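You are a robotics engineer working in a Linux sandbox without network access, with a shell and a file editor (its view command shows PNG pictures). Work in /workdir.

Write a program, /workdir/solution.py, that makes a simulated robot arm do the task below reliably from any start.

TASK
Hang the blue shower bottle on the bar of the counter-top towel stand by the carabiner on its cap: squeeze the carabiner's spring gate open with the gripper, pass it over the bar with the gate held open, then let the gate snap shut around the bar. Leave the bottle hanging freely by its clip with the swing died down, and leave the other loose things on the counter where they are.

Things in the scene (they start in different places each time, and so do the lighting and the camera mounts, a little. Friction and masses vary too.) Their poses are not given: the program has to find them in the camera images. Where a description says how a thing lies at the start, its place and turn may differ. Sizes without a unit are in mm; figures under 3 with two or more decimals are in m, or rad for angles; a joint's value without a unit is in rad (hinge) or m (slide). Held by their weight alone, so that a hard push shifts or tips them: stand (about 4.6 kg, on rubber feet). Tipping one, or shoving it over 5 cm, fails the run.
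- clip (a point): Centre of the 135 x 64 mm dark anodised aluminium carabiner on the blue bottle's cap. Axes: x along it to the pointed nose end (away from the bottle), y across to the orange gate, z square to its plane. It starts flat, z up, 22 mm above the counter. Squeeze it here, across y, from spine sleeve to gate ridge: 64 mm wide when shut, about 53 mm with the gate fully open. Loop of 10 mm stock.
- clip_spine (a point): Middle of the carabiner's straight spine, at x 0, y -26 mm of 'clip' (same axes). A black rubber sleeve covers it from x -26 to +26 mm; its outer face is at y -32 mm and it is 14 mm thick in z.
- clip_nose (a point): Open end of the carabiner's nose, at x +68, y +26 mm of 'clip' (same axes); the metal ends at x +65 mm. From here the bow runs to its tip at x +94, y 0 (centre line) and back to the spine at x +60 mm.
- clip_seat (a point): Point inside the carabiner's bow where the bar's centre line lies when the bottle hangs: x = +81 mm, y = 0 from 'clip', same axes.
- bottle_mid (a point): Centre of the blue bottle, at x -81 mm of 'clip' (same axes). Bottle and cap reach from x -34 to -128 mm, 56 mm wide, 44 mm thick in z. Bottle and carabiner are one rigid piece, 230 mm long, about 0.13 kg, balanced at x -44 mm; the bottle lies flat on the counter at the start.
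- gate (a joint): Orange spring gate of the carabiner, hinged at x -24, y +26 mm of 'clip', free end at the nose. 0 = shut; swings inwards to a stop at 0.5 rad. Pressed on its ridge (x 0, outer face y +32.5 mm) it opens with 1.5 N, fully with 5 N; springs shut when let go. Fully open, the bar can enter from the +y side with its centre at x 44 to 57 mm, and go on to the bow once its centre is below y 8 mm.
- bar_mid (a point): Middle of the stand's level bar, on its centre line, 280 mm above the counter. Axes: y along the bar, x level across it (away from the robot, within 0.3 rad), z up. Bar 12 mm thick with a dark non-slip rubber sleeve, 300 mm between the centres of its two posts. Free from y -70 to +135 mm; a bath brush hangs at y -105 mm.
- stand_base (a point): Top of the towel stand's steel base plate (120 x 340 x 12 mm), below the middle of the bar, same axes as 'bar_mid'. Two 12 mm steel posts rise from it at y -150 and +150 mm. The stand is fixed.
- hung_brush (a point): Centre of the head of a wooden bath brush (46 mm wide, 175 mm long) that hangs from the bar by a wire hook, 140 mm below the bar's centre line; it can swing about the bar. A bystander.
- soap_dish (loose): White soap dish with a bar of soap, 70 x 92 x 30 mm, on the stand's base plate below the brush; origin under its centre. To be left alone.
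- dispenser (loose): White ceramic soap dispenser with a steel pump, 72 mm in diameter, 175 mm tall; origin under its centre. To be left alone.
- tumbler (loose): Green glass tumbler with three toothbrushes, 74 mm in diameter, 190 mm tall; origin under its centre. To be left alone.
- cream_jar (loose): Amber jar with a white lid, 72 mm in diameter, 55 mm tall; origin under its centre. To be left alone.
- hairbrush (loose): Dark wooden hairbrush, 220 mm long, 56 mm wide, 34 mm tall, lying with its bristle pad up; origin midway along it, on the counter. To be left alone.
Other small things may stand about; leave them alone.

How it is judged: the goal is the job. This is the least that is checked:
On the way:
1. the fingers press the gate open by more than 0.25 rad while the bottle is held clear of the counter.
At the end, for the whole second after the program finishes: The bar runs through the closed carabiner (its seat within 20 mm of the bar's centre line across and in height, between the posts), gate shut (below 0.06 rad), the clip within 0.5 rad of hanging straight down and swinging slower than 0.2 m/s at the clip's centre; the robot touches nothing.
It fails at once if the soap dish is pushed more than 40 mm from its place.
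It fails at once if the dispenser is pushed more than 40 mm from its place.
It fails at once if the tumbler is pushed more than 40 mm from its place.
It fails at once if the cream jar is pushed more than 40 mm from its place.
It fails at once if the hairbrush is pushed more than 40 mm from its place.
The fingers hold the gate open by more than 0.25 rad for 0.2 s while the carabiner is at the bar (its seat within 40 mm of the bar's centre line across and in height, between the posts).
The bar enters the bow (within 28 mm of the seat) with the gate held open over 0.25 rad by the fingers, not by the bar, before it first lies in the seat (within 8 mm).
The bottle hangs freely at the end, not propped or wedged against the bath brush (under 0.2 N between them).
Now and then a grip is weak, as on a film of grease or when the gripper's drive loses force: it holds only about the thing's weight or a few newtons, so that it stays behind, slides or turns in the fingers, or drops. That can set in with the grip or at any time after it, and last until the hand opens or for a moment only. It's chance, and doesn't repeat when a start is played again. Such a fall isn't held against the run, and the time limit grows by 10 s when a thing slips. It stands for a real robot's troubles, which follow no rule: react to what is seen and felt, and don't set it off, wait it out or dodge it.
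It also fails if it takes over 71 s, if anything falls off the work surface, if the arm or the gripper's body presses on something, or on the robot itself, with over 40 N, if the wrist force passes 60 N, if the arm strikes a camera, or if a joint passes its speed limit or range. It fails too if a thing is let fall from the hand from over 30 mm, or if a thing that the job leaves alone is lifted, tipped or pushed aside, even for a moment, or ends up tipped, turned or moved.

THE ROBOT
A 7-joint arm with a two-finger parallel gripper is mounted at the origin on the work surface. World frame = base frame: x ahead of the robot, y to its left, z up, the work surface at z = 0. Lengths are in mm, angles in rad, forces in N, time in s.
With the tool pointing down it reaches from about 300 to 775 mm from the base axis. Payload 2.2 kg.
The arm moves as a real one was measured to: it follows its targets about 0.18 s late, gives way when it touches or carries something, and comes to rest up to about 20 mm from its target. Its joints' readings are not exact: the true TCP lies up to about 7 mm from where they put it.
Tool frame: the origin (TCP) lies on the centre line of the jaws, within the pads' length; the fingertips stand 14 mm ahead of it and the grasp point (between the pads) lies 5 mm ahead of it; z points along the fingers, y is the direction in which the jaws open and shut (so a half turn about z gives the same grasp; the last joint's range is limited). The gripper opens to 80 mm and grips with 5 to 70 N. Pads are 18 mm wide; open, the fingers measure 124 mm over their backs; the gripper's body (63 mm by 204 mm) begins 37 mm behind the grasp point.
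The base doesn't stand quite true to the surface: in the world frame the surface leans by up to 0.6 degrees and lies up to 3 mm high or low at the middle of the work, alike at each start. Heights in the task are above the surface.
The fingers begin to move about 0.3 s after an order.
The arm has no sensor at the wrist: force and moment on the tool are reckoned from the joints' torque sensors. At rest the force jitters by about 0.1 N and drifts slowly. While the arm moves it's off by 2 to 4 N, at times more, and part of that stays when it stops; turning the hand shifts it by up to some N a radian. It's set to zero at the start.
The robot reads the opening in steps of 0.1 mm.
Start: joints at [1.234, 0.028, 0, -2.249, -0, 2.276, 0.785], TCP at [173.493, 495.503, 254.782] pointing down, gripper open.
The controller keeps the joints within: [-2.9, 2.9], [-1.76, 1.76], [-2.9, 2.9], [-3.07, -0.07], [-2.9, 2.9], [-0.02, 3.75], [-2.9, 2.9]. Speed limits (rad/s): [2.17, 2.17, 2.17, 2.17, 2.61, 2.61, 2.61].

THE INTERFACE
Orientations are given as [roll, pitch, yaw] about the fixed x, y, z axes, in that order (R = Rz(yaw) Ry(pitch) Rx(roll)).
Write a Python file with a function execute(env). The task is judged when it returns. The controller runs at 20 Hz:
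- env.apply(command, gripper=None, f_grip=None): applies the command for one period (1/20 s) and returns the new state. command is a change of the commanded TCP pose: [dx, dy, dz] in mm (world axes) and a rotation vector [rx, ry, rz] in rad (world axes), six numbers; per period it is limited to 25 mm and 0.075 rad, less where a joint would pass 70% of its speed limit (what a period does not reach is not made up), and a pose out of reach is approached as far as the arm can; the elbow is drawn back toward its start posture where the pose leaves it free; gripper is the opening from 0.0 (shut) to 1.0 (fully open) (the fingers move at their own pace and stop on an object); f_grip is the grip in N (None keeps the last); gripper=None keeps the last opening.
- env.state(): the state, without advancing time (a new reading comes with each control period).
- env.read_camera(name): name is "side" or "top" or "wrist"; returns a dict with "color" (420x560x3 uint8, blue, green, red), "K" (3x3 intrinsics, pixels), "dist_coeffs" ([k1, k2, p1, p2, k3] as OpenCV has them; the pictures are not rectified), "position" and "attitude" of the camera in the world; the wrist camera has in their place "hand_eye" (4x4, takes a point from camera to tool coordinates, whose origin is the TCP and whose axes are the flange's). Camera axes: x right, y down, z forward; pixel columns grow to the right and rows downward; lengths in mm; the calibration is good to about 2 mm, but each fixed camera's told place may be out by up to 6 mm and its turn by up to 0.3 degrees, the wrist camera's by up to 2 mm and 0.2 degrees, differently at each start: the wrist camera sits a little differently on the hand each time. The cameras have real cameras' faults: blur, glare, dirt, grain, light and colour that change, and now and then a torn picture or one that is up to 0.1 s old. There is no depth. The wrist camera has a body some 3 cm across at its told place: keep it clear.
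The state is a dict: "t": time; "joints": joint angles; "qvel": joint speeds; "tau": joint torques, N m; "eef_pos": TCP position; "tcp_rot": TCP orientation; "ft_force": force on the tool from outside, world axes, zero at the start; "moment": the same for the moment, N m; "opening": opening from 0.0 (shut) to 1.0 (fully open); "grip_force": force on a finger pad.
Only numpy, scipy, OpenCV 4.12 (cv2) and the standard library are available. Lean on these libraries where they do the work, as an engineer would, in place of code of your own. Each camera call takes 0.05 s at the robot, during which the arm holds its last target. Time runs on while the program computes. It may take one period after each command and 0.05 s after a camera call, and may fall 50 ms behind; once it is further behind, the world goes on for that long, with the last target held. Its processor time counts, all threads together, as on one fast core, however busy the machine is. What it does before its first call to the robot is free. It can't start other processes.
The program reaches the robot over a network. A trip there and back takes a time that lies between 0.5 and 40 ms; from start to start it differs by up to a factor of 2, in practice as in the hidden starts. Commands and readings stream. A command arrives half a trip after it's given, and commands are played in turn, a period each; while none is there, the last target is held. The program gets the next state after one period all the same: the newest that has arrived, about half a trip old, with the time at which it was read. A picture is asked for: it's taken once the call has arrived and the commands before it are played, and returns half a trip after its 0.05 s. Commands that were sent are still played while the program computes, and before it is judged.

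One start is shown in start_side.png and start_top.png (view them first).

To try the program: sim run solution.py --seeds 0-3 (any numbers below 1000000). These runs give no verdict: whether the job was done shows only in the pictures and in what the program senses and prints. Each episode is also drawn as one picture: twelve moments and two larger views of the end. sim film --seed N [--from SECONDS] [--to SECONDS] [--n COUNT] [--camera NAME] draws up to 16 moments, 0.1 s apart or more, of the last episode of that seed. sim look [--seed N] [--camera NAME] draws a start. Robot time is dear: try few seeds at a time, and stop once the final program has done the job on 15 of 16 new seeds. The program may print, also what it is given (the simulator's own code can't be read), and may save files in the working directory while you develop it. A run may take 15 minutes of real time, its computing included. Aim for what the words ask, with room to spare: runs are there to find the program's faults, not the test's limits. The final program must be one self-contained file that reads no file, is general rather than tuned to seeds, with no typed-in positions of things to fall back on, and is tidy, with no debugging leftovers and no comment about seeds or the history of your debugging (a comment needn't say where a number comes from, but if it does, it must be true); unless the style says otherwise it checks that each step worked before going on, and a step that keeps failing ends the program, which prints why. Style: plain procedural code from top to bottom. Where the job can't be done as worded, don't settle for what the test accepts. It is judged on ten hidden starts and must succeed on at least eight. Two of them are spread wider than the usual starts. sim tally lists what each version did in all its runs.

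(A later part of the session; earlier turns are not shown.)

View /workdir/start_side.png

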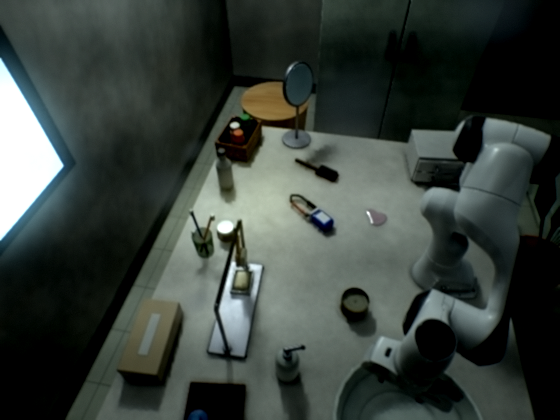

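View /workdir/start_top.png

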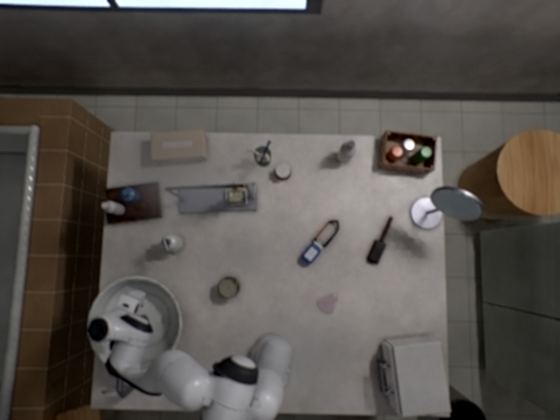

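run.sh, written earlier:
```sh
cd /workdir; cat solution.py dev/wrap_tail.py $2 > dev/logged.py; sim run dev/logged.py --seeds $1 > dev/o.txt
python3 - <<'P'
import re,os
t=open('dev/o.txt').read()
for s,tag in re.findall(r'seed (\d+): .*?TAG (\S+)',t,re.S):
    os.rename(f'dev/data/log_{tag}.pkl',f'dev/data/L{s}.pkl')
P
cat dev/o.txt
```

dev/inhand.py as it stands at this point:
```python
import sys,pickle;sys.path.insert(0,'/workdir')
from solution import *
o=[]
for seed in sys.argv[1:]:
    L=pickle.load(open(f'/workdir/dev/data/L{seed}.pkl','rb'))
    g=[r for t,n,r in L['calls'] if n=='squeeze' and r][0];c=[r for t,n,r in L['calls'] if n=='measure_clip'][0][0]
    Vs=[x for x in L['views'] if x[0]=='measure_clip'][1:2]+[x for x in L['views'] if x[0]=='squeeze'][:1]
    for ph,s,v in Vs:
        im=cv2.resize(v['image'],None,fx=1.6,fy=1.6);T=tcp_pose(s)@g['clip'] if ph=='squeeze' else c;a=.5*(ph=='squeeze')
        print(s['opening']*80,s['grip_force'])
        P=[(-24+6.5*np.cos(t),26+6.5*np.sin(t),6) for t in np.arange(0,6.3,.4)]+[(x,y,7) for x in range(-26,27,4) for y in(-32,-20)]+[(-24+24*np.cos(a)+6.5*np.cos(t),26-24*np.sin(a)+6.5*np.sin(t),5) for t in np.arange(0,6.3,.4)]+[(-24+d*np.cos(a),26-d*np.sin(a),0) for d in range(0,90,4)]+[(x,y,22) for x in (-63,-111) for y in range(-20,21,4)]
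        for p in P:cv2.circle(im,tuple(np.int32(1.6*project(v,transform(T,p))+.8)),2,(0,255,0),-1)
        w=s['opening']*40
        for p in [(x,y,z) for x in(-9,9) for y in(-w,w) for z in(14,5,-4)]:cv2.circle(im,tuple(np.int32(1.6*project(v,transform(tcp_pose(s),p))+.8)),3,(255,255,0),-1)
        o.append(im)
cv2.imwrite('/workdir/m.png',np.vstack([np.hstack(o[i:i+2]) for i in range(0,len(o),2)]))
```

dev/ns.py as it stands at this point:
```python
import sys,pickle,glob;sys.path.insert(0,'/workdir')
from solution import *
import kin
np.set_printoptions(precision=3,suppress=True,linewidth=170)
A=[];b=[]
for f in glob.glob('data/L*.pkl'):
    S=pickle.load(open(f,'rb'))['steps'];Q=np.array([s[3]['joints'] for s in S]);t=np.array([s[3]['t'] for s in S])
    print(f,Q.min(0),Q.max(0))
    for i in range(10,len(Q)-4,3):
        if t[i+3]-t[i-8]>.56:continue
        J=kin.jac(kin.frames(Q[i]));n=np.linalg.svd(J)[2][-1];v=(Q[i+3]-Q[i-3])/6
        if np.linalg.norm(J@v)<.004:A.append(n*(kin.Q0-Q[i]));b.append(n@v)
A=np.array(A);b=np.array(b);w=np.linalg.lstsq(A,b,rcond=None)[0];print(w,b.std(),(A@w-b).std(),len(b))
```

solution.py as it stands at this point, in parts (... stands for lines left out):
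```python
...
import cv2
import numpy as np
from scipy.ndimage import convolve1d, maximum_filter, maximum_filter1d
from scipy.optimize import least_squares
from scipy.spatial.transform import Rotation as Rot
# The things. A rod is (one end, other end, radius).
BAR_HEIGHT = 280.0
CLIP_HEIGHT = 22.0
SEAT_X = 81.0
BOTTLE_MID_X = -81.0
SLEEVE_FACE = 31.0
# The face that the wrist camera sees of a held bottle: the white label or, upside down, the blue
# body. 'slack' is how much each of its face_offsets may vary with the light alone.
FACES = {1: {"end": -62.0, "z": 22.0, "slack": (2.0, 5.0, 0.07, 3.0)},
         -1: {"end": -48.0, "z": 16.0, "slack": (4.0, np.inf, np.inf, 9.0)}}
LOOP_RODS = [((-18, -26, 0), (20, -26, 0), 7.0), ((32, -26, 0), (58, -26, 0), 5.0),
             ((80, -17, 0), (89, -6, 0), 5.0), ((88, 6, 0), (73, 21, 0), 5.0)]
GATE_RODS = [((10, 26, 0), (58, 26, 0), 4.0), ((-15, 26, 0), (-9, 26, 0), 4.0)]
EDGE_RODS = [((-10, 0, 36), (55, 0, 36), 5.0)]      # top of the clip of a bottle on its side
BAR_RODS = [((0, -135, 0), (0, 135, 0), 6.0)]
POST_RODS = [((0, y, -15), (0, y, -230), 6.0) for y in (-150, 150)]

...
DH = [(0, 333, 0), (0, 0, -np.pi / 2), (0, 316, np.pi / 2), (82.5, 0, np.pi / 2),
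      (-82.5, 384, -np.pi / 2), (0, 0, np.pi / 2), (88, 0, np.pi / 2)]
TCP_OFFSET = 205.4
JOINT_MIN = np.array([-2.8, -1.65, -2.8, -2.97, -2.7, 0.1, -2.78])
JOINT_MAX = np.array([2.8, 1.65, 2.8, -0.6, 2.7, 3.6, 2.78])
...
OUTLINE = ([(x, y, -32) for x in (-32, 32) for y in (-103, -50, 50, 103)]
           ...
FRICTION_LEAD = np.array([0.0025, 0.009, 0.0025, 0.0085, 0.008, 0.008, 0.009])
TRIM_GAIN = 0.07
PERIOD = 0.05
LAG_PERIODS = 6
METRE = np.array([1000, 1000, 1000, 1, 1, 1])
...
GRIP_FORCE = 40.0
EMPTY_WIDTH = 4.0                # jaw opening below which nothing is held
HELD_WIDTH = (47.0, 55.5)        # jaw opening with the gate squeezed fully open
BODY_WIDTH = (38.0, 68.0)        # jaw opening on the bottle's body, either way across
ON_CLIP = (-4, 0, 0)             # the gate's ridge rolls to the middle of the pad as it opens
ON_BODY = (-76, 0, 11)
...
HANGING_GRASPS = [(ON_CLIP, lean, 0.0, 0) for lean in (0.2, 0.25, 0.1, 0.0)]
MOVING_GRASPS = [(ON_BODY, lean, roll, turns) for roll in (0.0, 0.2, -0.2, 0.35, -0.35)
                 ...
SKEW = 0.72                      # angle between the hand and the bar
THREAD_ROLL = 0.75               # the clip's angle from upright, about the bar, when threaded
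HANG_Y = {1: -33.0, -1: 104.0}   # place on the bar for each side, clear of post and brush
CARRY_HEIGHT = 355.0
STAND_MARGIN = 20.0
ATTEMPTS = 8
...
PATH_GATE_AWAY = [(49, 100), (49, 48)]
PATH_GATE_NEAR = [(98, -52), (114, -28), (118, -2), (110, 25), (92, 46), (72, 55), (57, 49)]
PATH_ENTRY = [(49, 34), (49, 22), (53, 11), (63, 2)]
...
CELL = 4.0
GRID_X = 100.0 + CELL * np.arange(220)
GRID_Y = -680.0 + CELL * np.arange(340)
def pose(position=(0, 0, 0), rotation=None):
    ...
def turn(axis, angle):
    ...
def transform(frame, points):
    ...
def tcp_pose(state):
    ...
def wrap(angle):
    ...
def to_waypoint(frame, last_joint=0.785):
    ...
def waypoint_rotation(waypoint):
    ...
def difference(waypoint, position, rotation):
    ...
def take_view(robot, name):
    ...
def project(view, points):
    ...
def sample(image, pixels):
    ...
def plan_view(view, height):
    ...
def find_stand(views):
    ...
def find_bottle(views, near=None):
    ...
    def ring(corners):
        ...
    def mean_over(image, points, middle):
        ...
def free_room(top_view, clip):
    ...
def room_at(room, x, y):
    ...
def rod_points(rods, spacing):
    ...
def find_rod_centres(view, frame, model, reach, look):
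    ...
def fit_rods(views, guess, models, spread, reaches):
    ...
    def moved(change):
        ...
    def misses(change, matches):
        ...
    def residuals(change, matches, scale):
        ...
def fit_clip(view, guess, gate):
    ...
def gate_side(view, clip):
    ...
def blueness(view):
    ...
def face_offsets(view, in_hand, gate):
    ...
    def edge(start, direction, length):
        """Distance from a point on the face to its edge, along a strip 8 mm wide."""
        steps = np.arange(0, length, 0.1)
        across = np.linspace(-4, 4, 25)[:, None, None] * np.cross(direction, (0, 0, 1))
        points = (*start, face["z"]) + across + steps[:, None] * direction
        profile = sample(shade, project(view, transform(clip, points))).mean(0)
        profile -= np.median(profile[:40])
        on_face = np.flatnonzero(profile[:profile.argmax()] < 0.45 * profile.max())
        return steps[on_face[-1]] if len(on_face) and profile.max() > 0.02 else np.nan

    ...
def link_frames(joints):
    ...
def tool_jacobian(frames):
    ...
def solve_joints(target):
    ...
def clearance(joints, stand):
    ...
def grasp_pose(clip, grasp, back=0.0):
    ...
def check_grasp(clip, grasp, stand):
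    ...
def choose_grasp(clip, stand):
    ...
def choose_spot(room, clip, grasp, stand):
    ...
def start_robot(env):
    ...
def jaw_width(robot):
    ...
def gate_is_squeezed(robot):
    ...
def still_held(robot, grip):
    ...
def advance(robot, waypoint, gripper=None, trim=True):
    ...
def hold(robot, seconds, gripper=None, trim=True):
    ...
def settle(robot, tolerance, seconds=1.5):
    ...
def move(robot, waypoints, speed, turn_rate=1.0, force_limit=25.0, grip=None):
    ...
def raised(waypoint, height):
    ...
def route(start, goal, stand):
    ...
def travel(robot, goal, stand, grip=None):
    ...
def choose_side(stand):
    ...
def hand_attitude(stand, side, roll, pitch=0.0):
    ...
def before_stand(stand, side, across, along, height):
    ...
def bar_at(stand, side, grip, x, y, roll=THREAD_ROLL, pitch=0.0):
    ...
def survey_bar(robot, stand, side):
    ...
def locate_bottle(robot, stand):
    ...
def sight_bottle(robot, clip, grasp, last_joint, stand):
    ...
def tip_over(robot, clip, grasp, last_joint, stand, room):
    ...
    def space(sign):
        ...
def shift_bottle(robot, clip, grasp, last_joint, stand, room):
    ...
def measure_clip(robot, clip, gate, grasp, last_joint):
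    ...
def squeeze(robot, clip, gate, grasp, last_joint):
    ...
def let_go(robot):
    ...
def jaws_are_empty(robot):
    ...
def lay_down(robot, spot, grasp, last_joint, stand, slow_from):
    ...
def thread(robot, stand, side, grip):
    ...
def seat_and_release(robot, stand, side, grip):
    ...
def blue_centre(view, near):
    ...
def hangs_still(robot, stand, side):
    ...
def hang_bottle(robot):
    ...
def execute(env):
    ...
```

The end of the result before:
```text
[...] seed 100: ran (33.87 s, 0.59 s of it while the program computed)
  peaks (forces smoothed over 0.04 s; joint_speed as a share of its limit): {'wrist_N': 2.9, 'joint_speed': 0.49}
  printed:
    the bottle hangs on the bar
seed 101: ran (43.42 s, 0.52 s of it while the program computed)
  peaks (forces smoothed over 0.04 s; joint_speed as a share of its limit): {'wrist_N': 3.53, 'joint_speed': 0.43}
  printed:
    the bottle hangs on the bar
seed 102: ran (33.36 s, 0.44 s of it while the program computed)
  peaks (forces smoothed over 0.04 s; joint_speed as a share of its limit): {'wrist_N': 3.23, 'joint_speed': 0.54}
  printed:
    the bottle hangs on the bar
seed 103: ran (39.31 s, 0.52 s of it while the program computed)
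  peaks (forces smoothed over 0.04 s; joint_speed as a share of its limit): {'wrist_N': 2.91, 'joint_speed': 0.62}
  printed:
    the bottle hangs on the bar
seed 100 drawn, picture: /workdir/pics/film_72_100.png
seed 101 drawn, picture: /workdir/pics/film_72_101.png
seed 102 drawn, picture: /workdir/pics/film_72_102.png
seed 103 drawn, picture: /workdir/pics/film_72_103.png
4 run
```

```bash
cd /workdir && cat > dev/ends.py <<'E'
import sys,glob,cv2,numpy as np,os
rows=[]
for s in sys.argv[1:]:
    f=max(glob.glob(f'/workdir/pics/film_*_{s}.png'),key=os.path.getmtime);im=cv2.imread(f)
    side=cv2.resize(im[450:675,900:],(600,450));r=np.hstack([im[675:],side]);cv2.putText(r,s,(10,60),0,1.2,(0,255,0),2);rows.append(r)
cv2.imwrite('/workdir/m.png',cv2.resize(np.vstack(rows),None,fx=.85,fy=.85))
E
python3 dev/ends.py 100 101 102 103
```

View /workdir/m.png

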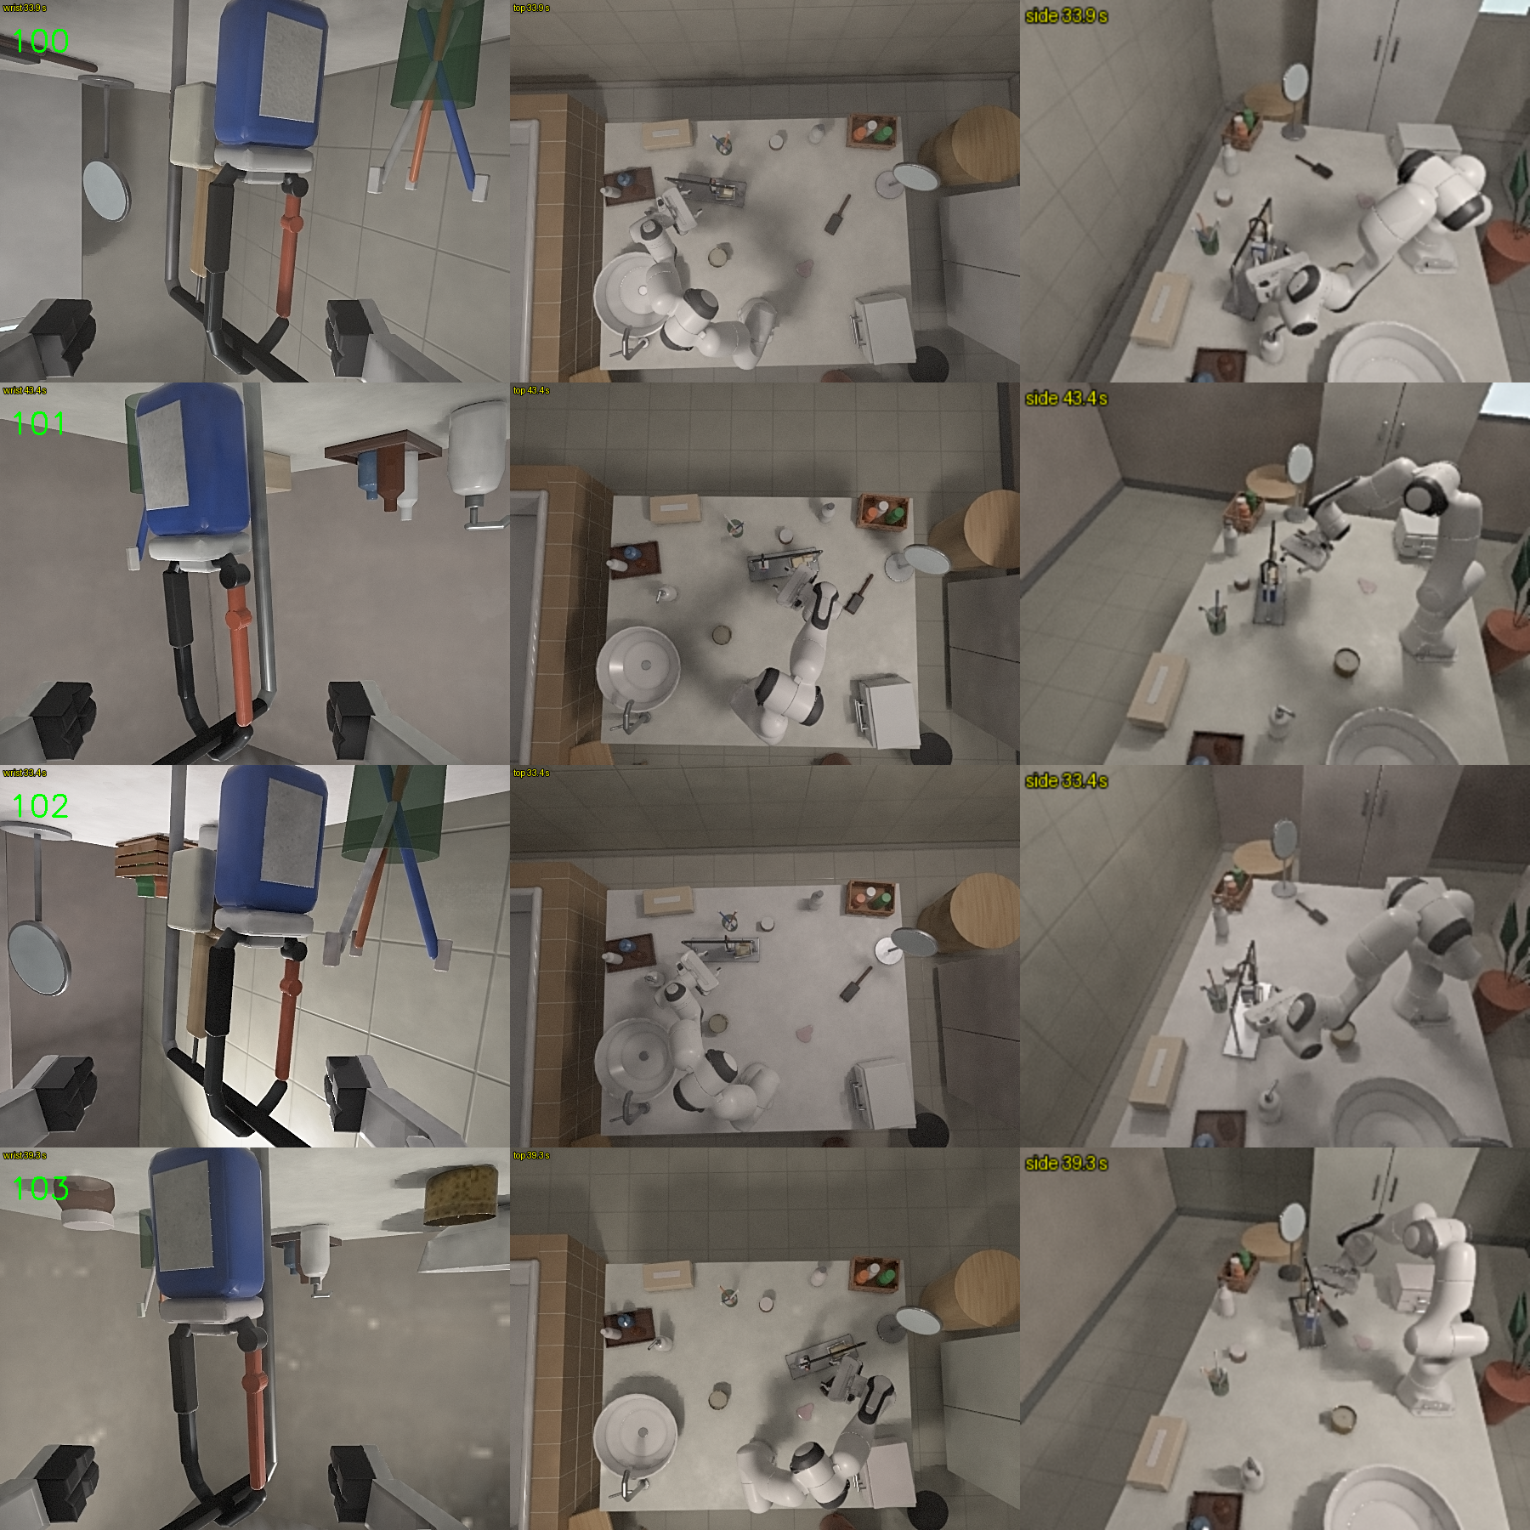

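```bash
cd /workdir && sim run solution.py --seeds 104-107 | grep -v drawn; python3 dev/ends.py 104 105 106 107
```

View /workdir/m.png

```text
seed 104: ran (31.33 s, 0.6 s of it while the program computed)
  peaks (forces smoothed over 0.04 s; joint_speed as a share of its limit): {'wrist_N': 3.1, 'joint_speed': 0.68}
  printed:
    the bottle hangs on the bar
seed 105: ran (37.78 s, 0.78 s of it while the program computed)
  peaks (forces smoothed over 0.04 s; joint_speed as a share of its limit): {'wrist_N': 3.13, 'joint_speed': 0.42}
  printed:
    the bottle hangs on the bar
seed 106: stopped at 71.00 s: out of time (71.0 s, 1.07 s of it while the program computed)
  peaks (forces smoothed over 0.04 s; joint_speed as a share of its limit): {'wrist_N': 3.78, 'joint_speed': 0.68}
  printed:
    the bottle moved in the grip or didn't go on; laying it down to start again
    the bottle moved in the grip or didn't go on; laying it down to start again
    the bottle moved in the grip or didn't go on; laying it down to start again
seed 107: ran (34.71 s, 0.74 s of it while the program computed)
  peaks (forces smoothed over 0.04 s; joint_speed as a share of its limit): {'wrist_N': 3.07, 'joint_speed': 0.45}
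  printed:
    the bottle hangs on the bar
4 run
```

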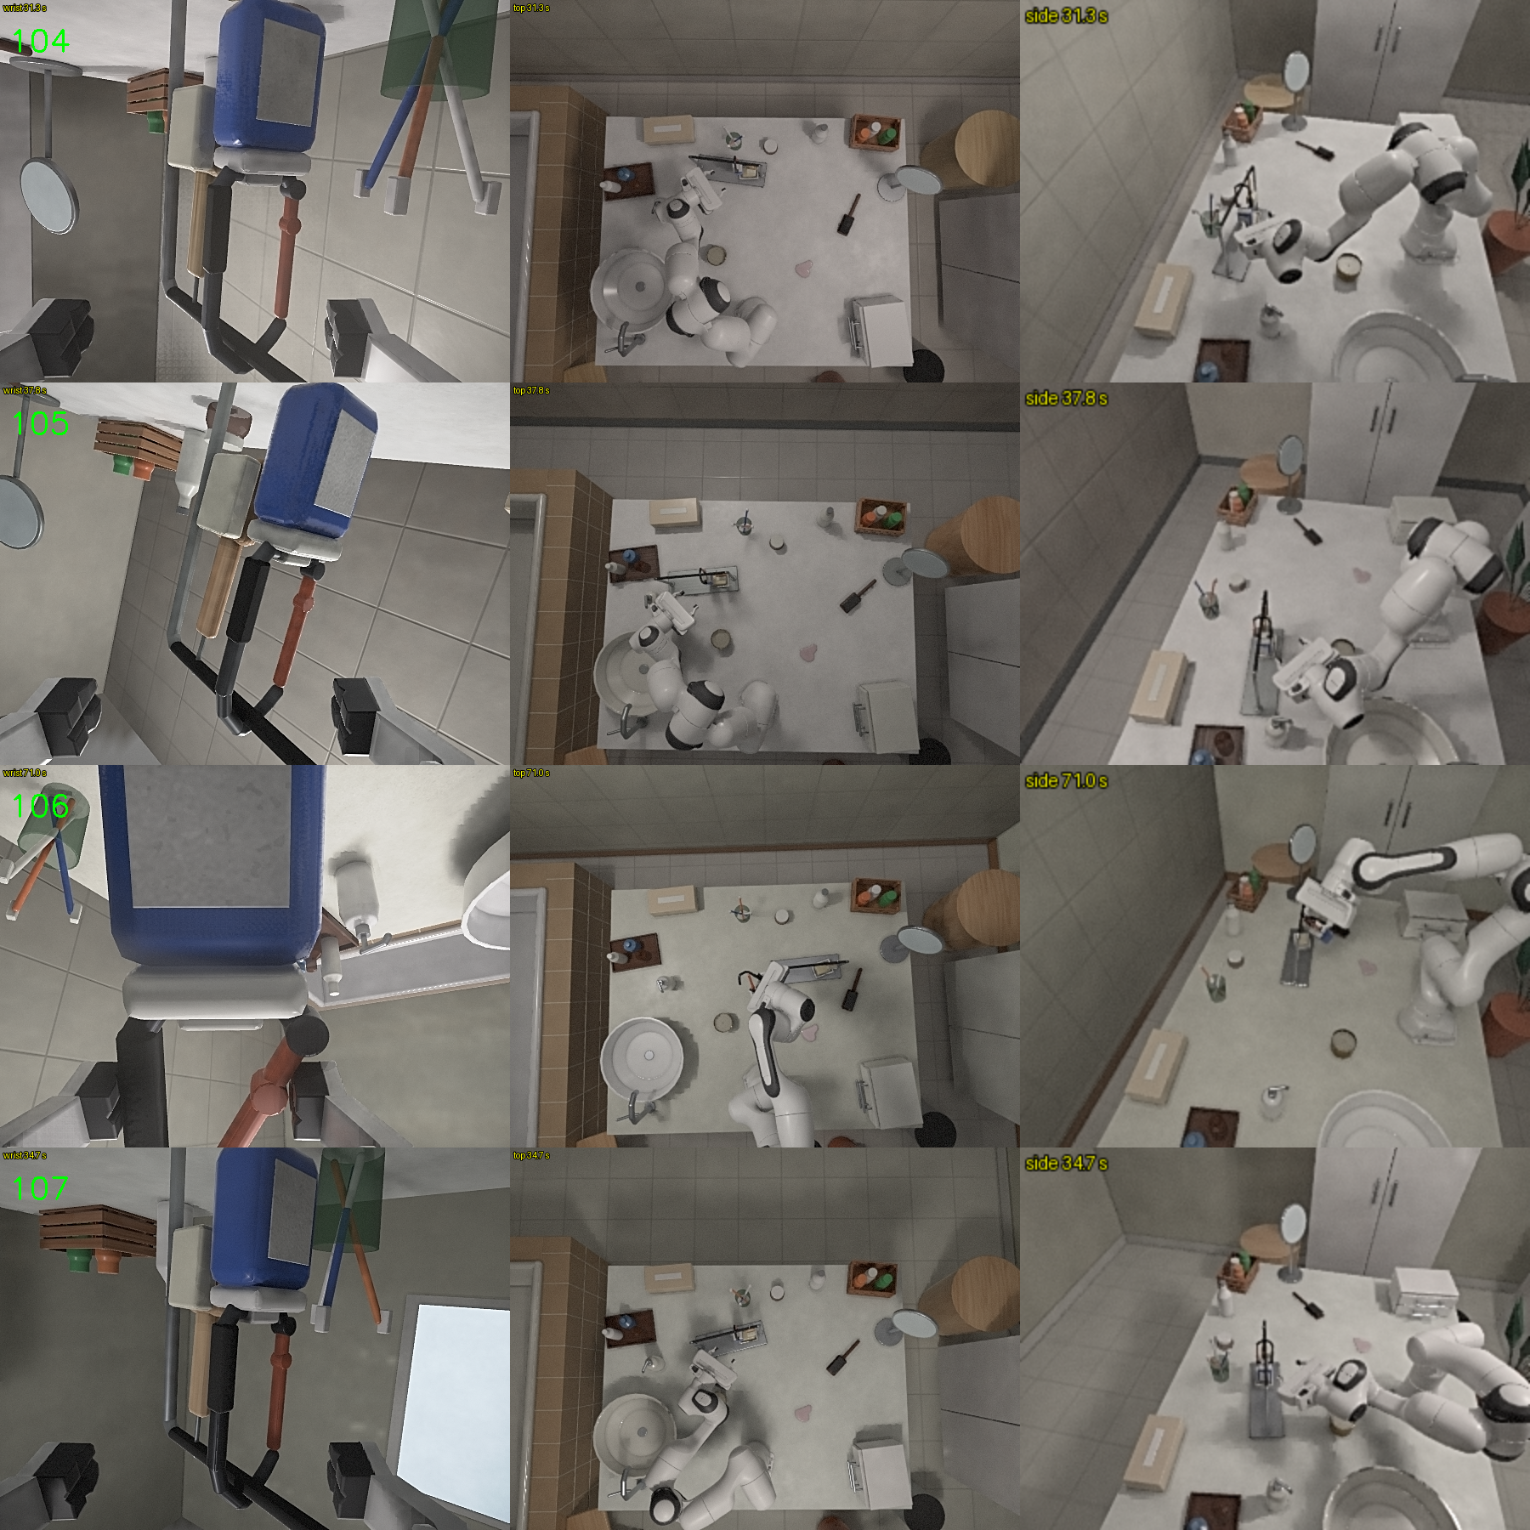

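```bash
cd /workdir && cat > dev/stop_tail.py <<'E'
def lay_down(*a): raise RuntimeError("dev stop")
E
bash dev/run.sh 106 dev/stop_tail.py; cd dev; cat > t12.py <<'E'
import sys,pickle,glob;sys.path.insert(0,'..')
from solution import *
np.set_printoptions(precision=2,suppress=True,linewidth=200)
L=pickle.load(open(f'data/L{sys.argv[1]}.pkl','rb'));ims=[]
for ph,st,v in L['views']:
    if ph in('squeeze','still_held'):
        G=[r for t,n,r in L['calls'] if n=='squeeze' and t<=st['t']+.12]
        if not G or G[-1] is None:continue
        g=G[-1];print(round(st['t'],1),ph,face_offsets(v,g['clip'],g['gate']),st['opening']*80);ims.append(np.vstack([v['image'],cv2.cvtColor(np.uint8(np.clip(128+300*blueness(v),0,255)),cv2.COLOR_GRAY2BGR)]))
cv2.imwrite('../m.png',np.hstack(ims[:1]+ims[-2:]))
E
python3 t12.py 106
```

View /workdir/m.png

```text
seed 106: ran (28.51 s, 0.41 s of it while the program computed)
  peaks (forces smoothed over 0.04 s; joint_speed as a share of its limit): {'wrist_N': 3.6, 'joint_speed': 0.66}
  printed:
    0.3 find_stand [0.92, [513.74, -229.99, 280.0, 0.0, 0.0, 0.06]]
    0.3 find_bottle [0.86, [530.72, 289.28, 22.0, 0.0, 0.0, 2.36]]
    9.4 fit_rods [[508.31, -231.15, 279.21, -0.0, 0.01, 0.08], [[1.0, 1.0, 1.0], [1.0, 1.0, 1.0]]]
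    9.4 survey_bar [508.31, -231.15, 279.21, -0.0, 0.01, 0.08]
    9.4 choose_grasp [[[-4, 0, 0], 0.2, 0.0, 0], 2.46]
    14.1 find_bottle [0.85, [538.72, 293.28, 22.0, 0.0, 0.0, 2.36]]
    14.2 fit_rods [[534.92, 295.35, 32.09, 0.0, -0.0, 2.35], [[0.94], [1.0]]]
    14.2 sight_bottle [[534.92, 295.35, 32.09, 0.0, -0.0, 2.35], 1]
    16.2 fit_rods [[532.95, 296.43, 31.96, 0.0, -0.0, 2.35], [[0.94], [1.0]]]
    16.2 measure_clip [532.95, 296.43, 31.96, 0.0, -0.0, 2.35]
    17.8 settle 1.95
    19.5 settle 1.07
    20.5 squeeze {'clip': [-5.79, 7.47, 4.66, 3.13, 0.2, 3.08], 'gate': 1, 'lean': 0.2, 'face': [-0.1, 32.37, 0.41, 36.6]}
    21.5 still_held True
    27.0 still_held False
    27.0 thread False
    the bottle moved in the grip or didn't go on; laying it down to start again
    stopped: dev stop
    TAG 413.99
seed 106 drawn, picture: /workdir/pics/film_77_106.png
1 run
20.5 squeeze [-0.1  32.37  0.41 36.6 ] 53.06832298136645
21.5 still_held [-0.3  32.55  0.41 36.4 ] 53.06832298136645
26.9 still_held [-4.   -1.02 -0.04 36.4 ] 53.06832298136645
27.0 still_held [-4.   -2.   -0.05 36.4 ] 53.06832298136645
```

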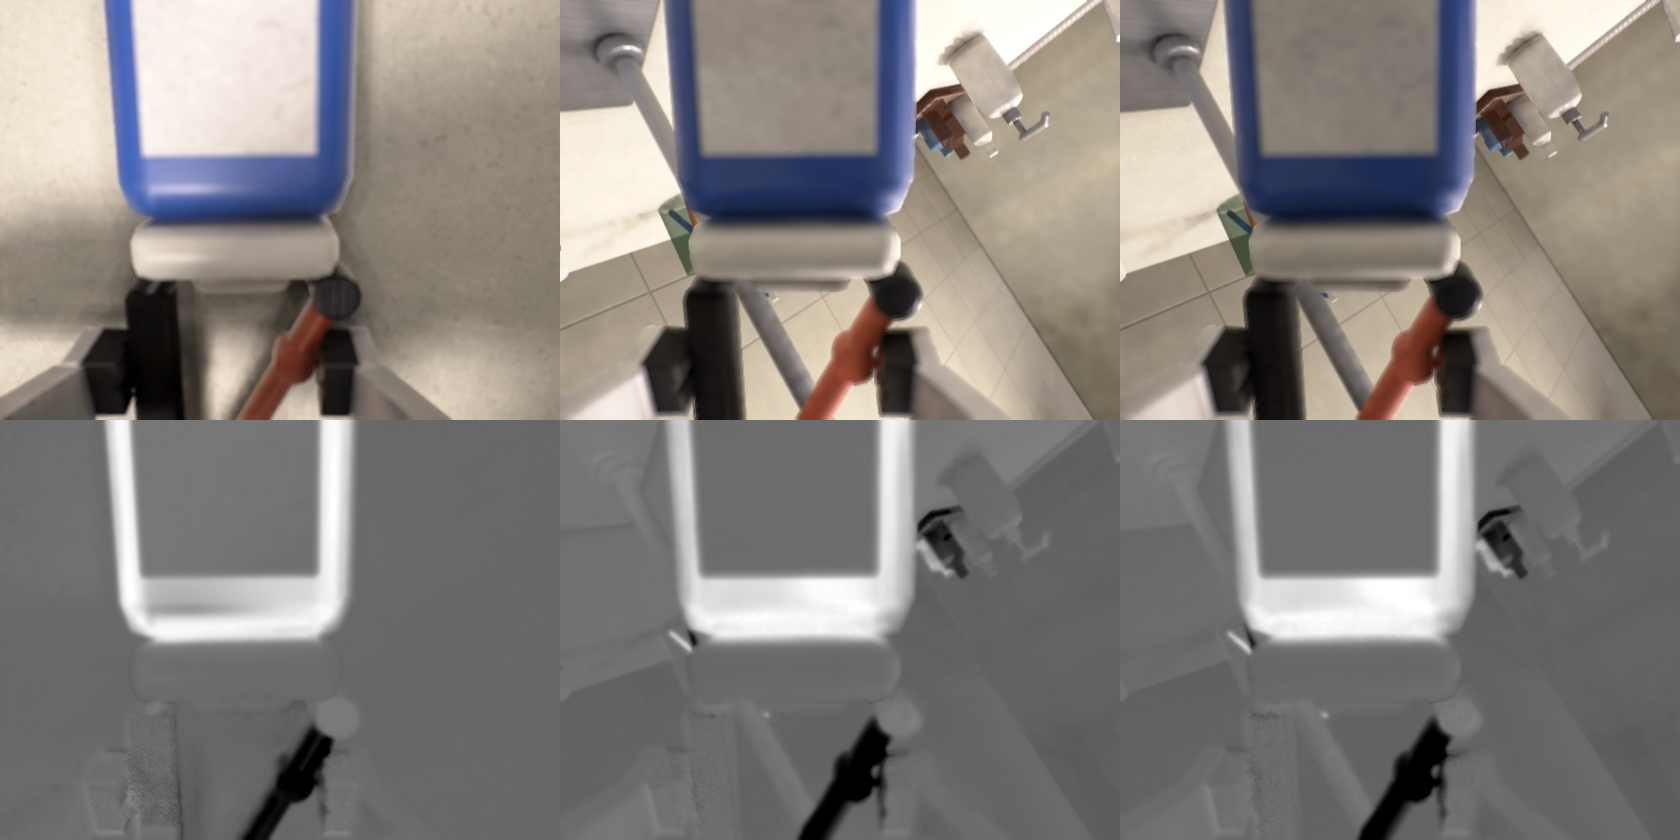

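```bash
cd /workdir && cp solution.py dev/v11.py && python3 - <<'E'
s=open('solution.py').read()
def rep(a,b,n=1):
    global s
    assert s.count(a)==n,(a,s.count(a))
    s=s.replace(a,b)
rep('''# body. 'slack' is how much each of its face_offsets may vary with the light alone.
FACES = {1: {"end": -62.0, "z": 22.0, "slack": (2.0, 5.0, 0.07, 3.0)},
         -1: {"end": -48.0, "z": 16.0, "slack": (4.0, np.inf, np.inf, 9.0)}}
''','''# body. 'level' is the share of the colour step at its edge that tells it from what is beyond,
# set so that highlights on the blue still count as blue. 'slack' is how much each of its
# face_offsets may vary with the light alone.
FACES = {1: {"end": -62.0, "z": 22.0, "level": 0.2, "slack": (2.0, 5.0, 0.07, 3.0)},
         -1: {"end": -48.0, "z": 16.0, "level": 0.65, "slack": (4.0, np.inf, np.inf, 9.0)}}
''')
rep('''        on_face = np.flatnonzero(profile[:profile.argmax()] < 0.45 * profile.max())
        return steps[on_face[-1]] if len(on_face) and profile.max() > 0.02 else np.nan
''','''        on_face = profile[:profile.argmax() + 1] < face["level"] * profile.max()
        rough = steps[np.argmax(np.cumsum(on_face - 0.5))]
        rise = np.maximum(np.gradient(profile), 0) * (abs(steps - rough) < 2)
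        return np.average(steps, weights=rise ** 2) if profile.max() > 0.02 and rise.any() else np.nan
''')
open('solution.py','w').write(s)
E
cd dev; cat > t13.py <<'E'
import sys,pickle,glob;sys.path.insert(0,'..')
import solution as S,v10,v11
from solution import *
np.set_printoptions(precision=2,suppress=True,linewidth=250)
rng=np.random.default_rng(0);yy,xx=np.indices((420,560));bad={m:0 for m in(S,v10,v11)};n=0
for f in sorted(glob.glob('data/L*.pkl')):
    L=pickle.load(open(f,'rb'));o=[];ref=None
    for ph,st,v in L['views']:
        if ph in('squeeze','still_held'):
            G=[r for t,n_,r in L['calls'] if n_=='squeeze' and t<=st['t']+.12]
            if not G or G[-1] is None or G[-1]['face'] is None if G and G[-1] and 'face' in G[-1] else True:continue
            g=G[-1];v['tool']=tcp_pose(st);r=face_offsets(v,g['clip'],g['gate'])
            if ph=='squeeze':ref=r;o.append('|%d%s'%(g['gate'],r))
            elif ref is not None:o.append(str(None if r is None else r-ref))
            for k in range(8):
                c=rng.uniform((100,0),(400,260));sg=rng.uniform(5,60,2);a=rng.uniform(.2,.8)*np.exp(-.5*(((xx-c[0])/sg[0])**2+((yy-c[1])/sg[1])**2))[...,None]
                w=dict(v,image=np.uint8(v['image']*(1-a)+np.array([235,245,255])*a));n+=1
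                for m in bad:
                    q=m.face_offsets(w,g['clip'],g['gate']);bad[m]+=q is None or np.any(abs(q-m.face_offsets(v,g['clip'],g['gate']))>FACES[g['gate']]['slack'])
    print(f[5:-4],*o)
print(n,{m.__name__:b for m,b in bad.items()})
E
python3 t13.py
```

```text
L1
L106 |1[-3.98 -2.39 -0.06 36.82] [-0.18 -0.21 -0.   -0.26] [ 0.05 -0.21 -0.   -0.04] [ 0.07 -0.45 -0.   -0.06]
L11
L12 |1[ 0.06  0.83  0.01 37.72] [-0.11 -0.12 -0.   -0.24] [ 0.08 -0.6  -0.01  0.21] |1[-0.09 -0.08  0.   35.81] [-0.2   0.14  0.   -0.19] [-0.04 -0.02 -0.    0.22]
L16
L17
L19
L2 |1[ 0.07  0.1  -0.   35.97] [-0.1   0.1   0.   -0.21] |1[ 0.05 -0.1  -0.   36.41] [-0.14  0.21  0.   -0.2 ] [-0.15  0.09  0.   -0.11] [-0.16  0.08  0.   -0.3 ]
L20
L23 |1[ 0.09  0.35  0.   37.17] [-0.26  0.44  0.01 -0.46] [ 0.02  0.37  0.   -0.27] |-1[-0.23 -0.41  0.01 51.5 ] [-0.18  0.1  -0.    0.14] [ 1.05  3.19  0.06 -0.32] [ 1.09  2.01  0.04 -0.41]
L26 |1[-0.    0.66  0.01 36.27] [-0.13  0.07  0.   -0.25] [-0.07 -0.35 -0.   -0.  ] [-0.1  -0.33 -0.   -0.03]
L3 |1[-0.1  -0.03  0.   35.86] [-0.1   0.08  0.   -0.24]
L4 |1[-0.13  0.07  0.   36.16] [-0.15  0.42  0.   -0.19] [-0.05  0.14  0.    0.05] |-1[ 0.12  0.8   0.   47.84] [-0.18 -0.01  0.    0.12] [-0.34 -3.25 -0.05  0.71] [ 0.35  0.01  0.   -0.09]
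L6 |1[ 0.07 -0.   -0.   36.63] [-0.13  0.17  0.   -0.38] [ 0.08  0.31  0.   -0.17] [ 0.07  0.28  0.   -0.16]
L7
L8 |1[-0.06 -0.28  0.01 35.62] [-0.11  0.04 -0.   -0.19] [ 0.04  0.15 -0.    0.14] |-1[ 3.3  -0.5  -0.01 49.14] [-0.09 -0.26 -0.01 -0.05] [0.39 1.01 0.02 1.6 ] [0.27 0.17 0.01 1.4 ]
L9
376 {'solution': np.int64(2), 'v10': np.int64(18), 'v11': np.int64(9)}
```

```bash
cd /workdir && python3 - <<'E'
s=open('solution.py').read()
a='''        return np.average(steps, weights=rise ** 2) if profile.max() > 0.02 and rise.any() else np.nan
'''
assert a in s
s=s.replace(a,'''        if profile.max() < 0.02 or not rise.any():
            return np.nan
        return np.average(steps, weights=rise ** 2)
''')
open('solution.py','w').write(s)
E
cd dev; sed -i "s/if not G or G\[-1\] is None or G\[-1\]\['face'\].*/if not G or G[-1] is None or G[-1]['clip'][0,0]>0:continue/; s/data\/L\*.pkl')):/data\/L*.pkl')):/" t13.py; python3 t13.py | grep -E "^L(1|11|16|17|19|20|7|9) |^[0-9]"; cd ..; awk 'length>100' solution.py; sim run solution.py --seeds 106,200-202 | grep -v drawn; python3 dev/ends.py 106 200 201 202
```

View /workdir/m.png

```text
L1 |1[ 0.12 -0.62 -0.01 36.4 ] [-0.21 -0.09 -0.   -0.35] [-0.08 -0.4  -0.01 -0.38] [-0.09 -0.34 -0.01 -0.4 ]
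L11 |1[-4.49 -0.23  0.   36.12] [-0.16  0.16  0.   -0.23] [ 0.02  0.43  0.01 -0.13] [ 0.06  0.18  0.   -0.05]
L16 |1[-0.38  0.23  0.01 35.28] [-0.19  0.24  0.   -0.29] [-0.14  0.35  0.    0.37] [-0.15  0.21 -0.    0.31]
L17 |1[-0.01  0.08  0.01 36.42] [-0.15  0.07 -0.   -0.25] [-0.06  0.98  0.01  0.11] [-0.09  0.91  0.01  0.05]
L19 |1[ 0.25 -0.41 -0.02 36.25] [-0.17  0.09 -0.   -0.27] [-0.03  0.19  0.    0.01] [-0.05 -0.05 -0.    0.01]
L20 |1[ 0.23  0.92  0.   36.31] [-0.18  0.02  0.   -0.21] [0.05 0.23 0.   0.12] [0.07 0.19 0.   0.16]
L7 |1[-5.46  1.3   0.01 35.53] [-0.12  0.02 -0.   -0.28] [ 0.04  0.38  0.   -0.13] [0.06 0.23 0.   0.01]
L9 |1[ 0.02  0.74  0.01 36.85] [-0.05 -0.15 -0.   -0.13] [-0.08 -0.17 -0.01 -0.16] [-0.05 -0.03 -0.   -0.4 ]
632 {'solution': np.int64(10), 'v10': np.int64(24), 'v11': np.int64(21)}
seed 106: ran (39.9 s, 0.78 s of it while the program computed)
  peaks (forces smoothed over 0.04 s; joint_speed as a share of its limit): {'wrist_N': 3.55, 'joint_speed': 0.6}
  printed:
    the bottle hangs on the bar
seed 200: ran (33.52 s, 0.44 s of it while the program computed)
  peaks (forces smoothed over 0.04 s; joint_speed as a share of its limit): {'wrist_N': 3.21, 'joint_speed': 0.67}
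  printed:
    the bottle hangs on the bar
seed 201: ran (33.98 s, 0.43 s of it while the program computed)
  peaks (forces smoothed over 0.04 s; joint_speed as a share of its limit): {'wrist_N': 2.84, 'joint_speed': 0.48}
  printed:
    the bottle hangs on the bar
seed 202: ran (37.4 s, 0.67 s of it while the program computed)
  peaks (forces smoothed over 0.04 s; joint_speed as a share of its limit): {'wrist_N': 3.04, 'joint_speed': 0.38}
  printed:
    the bottle hangs on the bar
4 run
```

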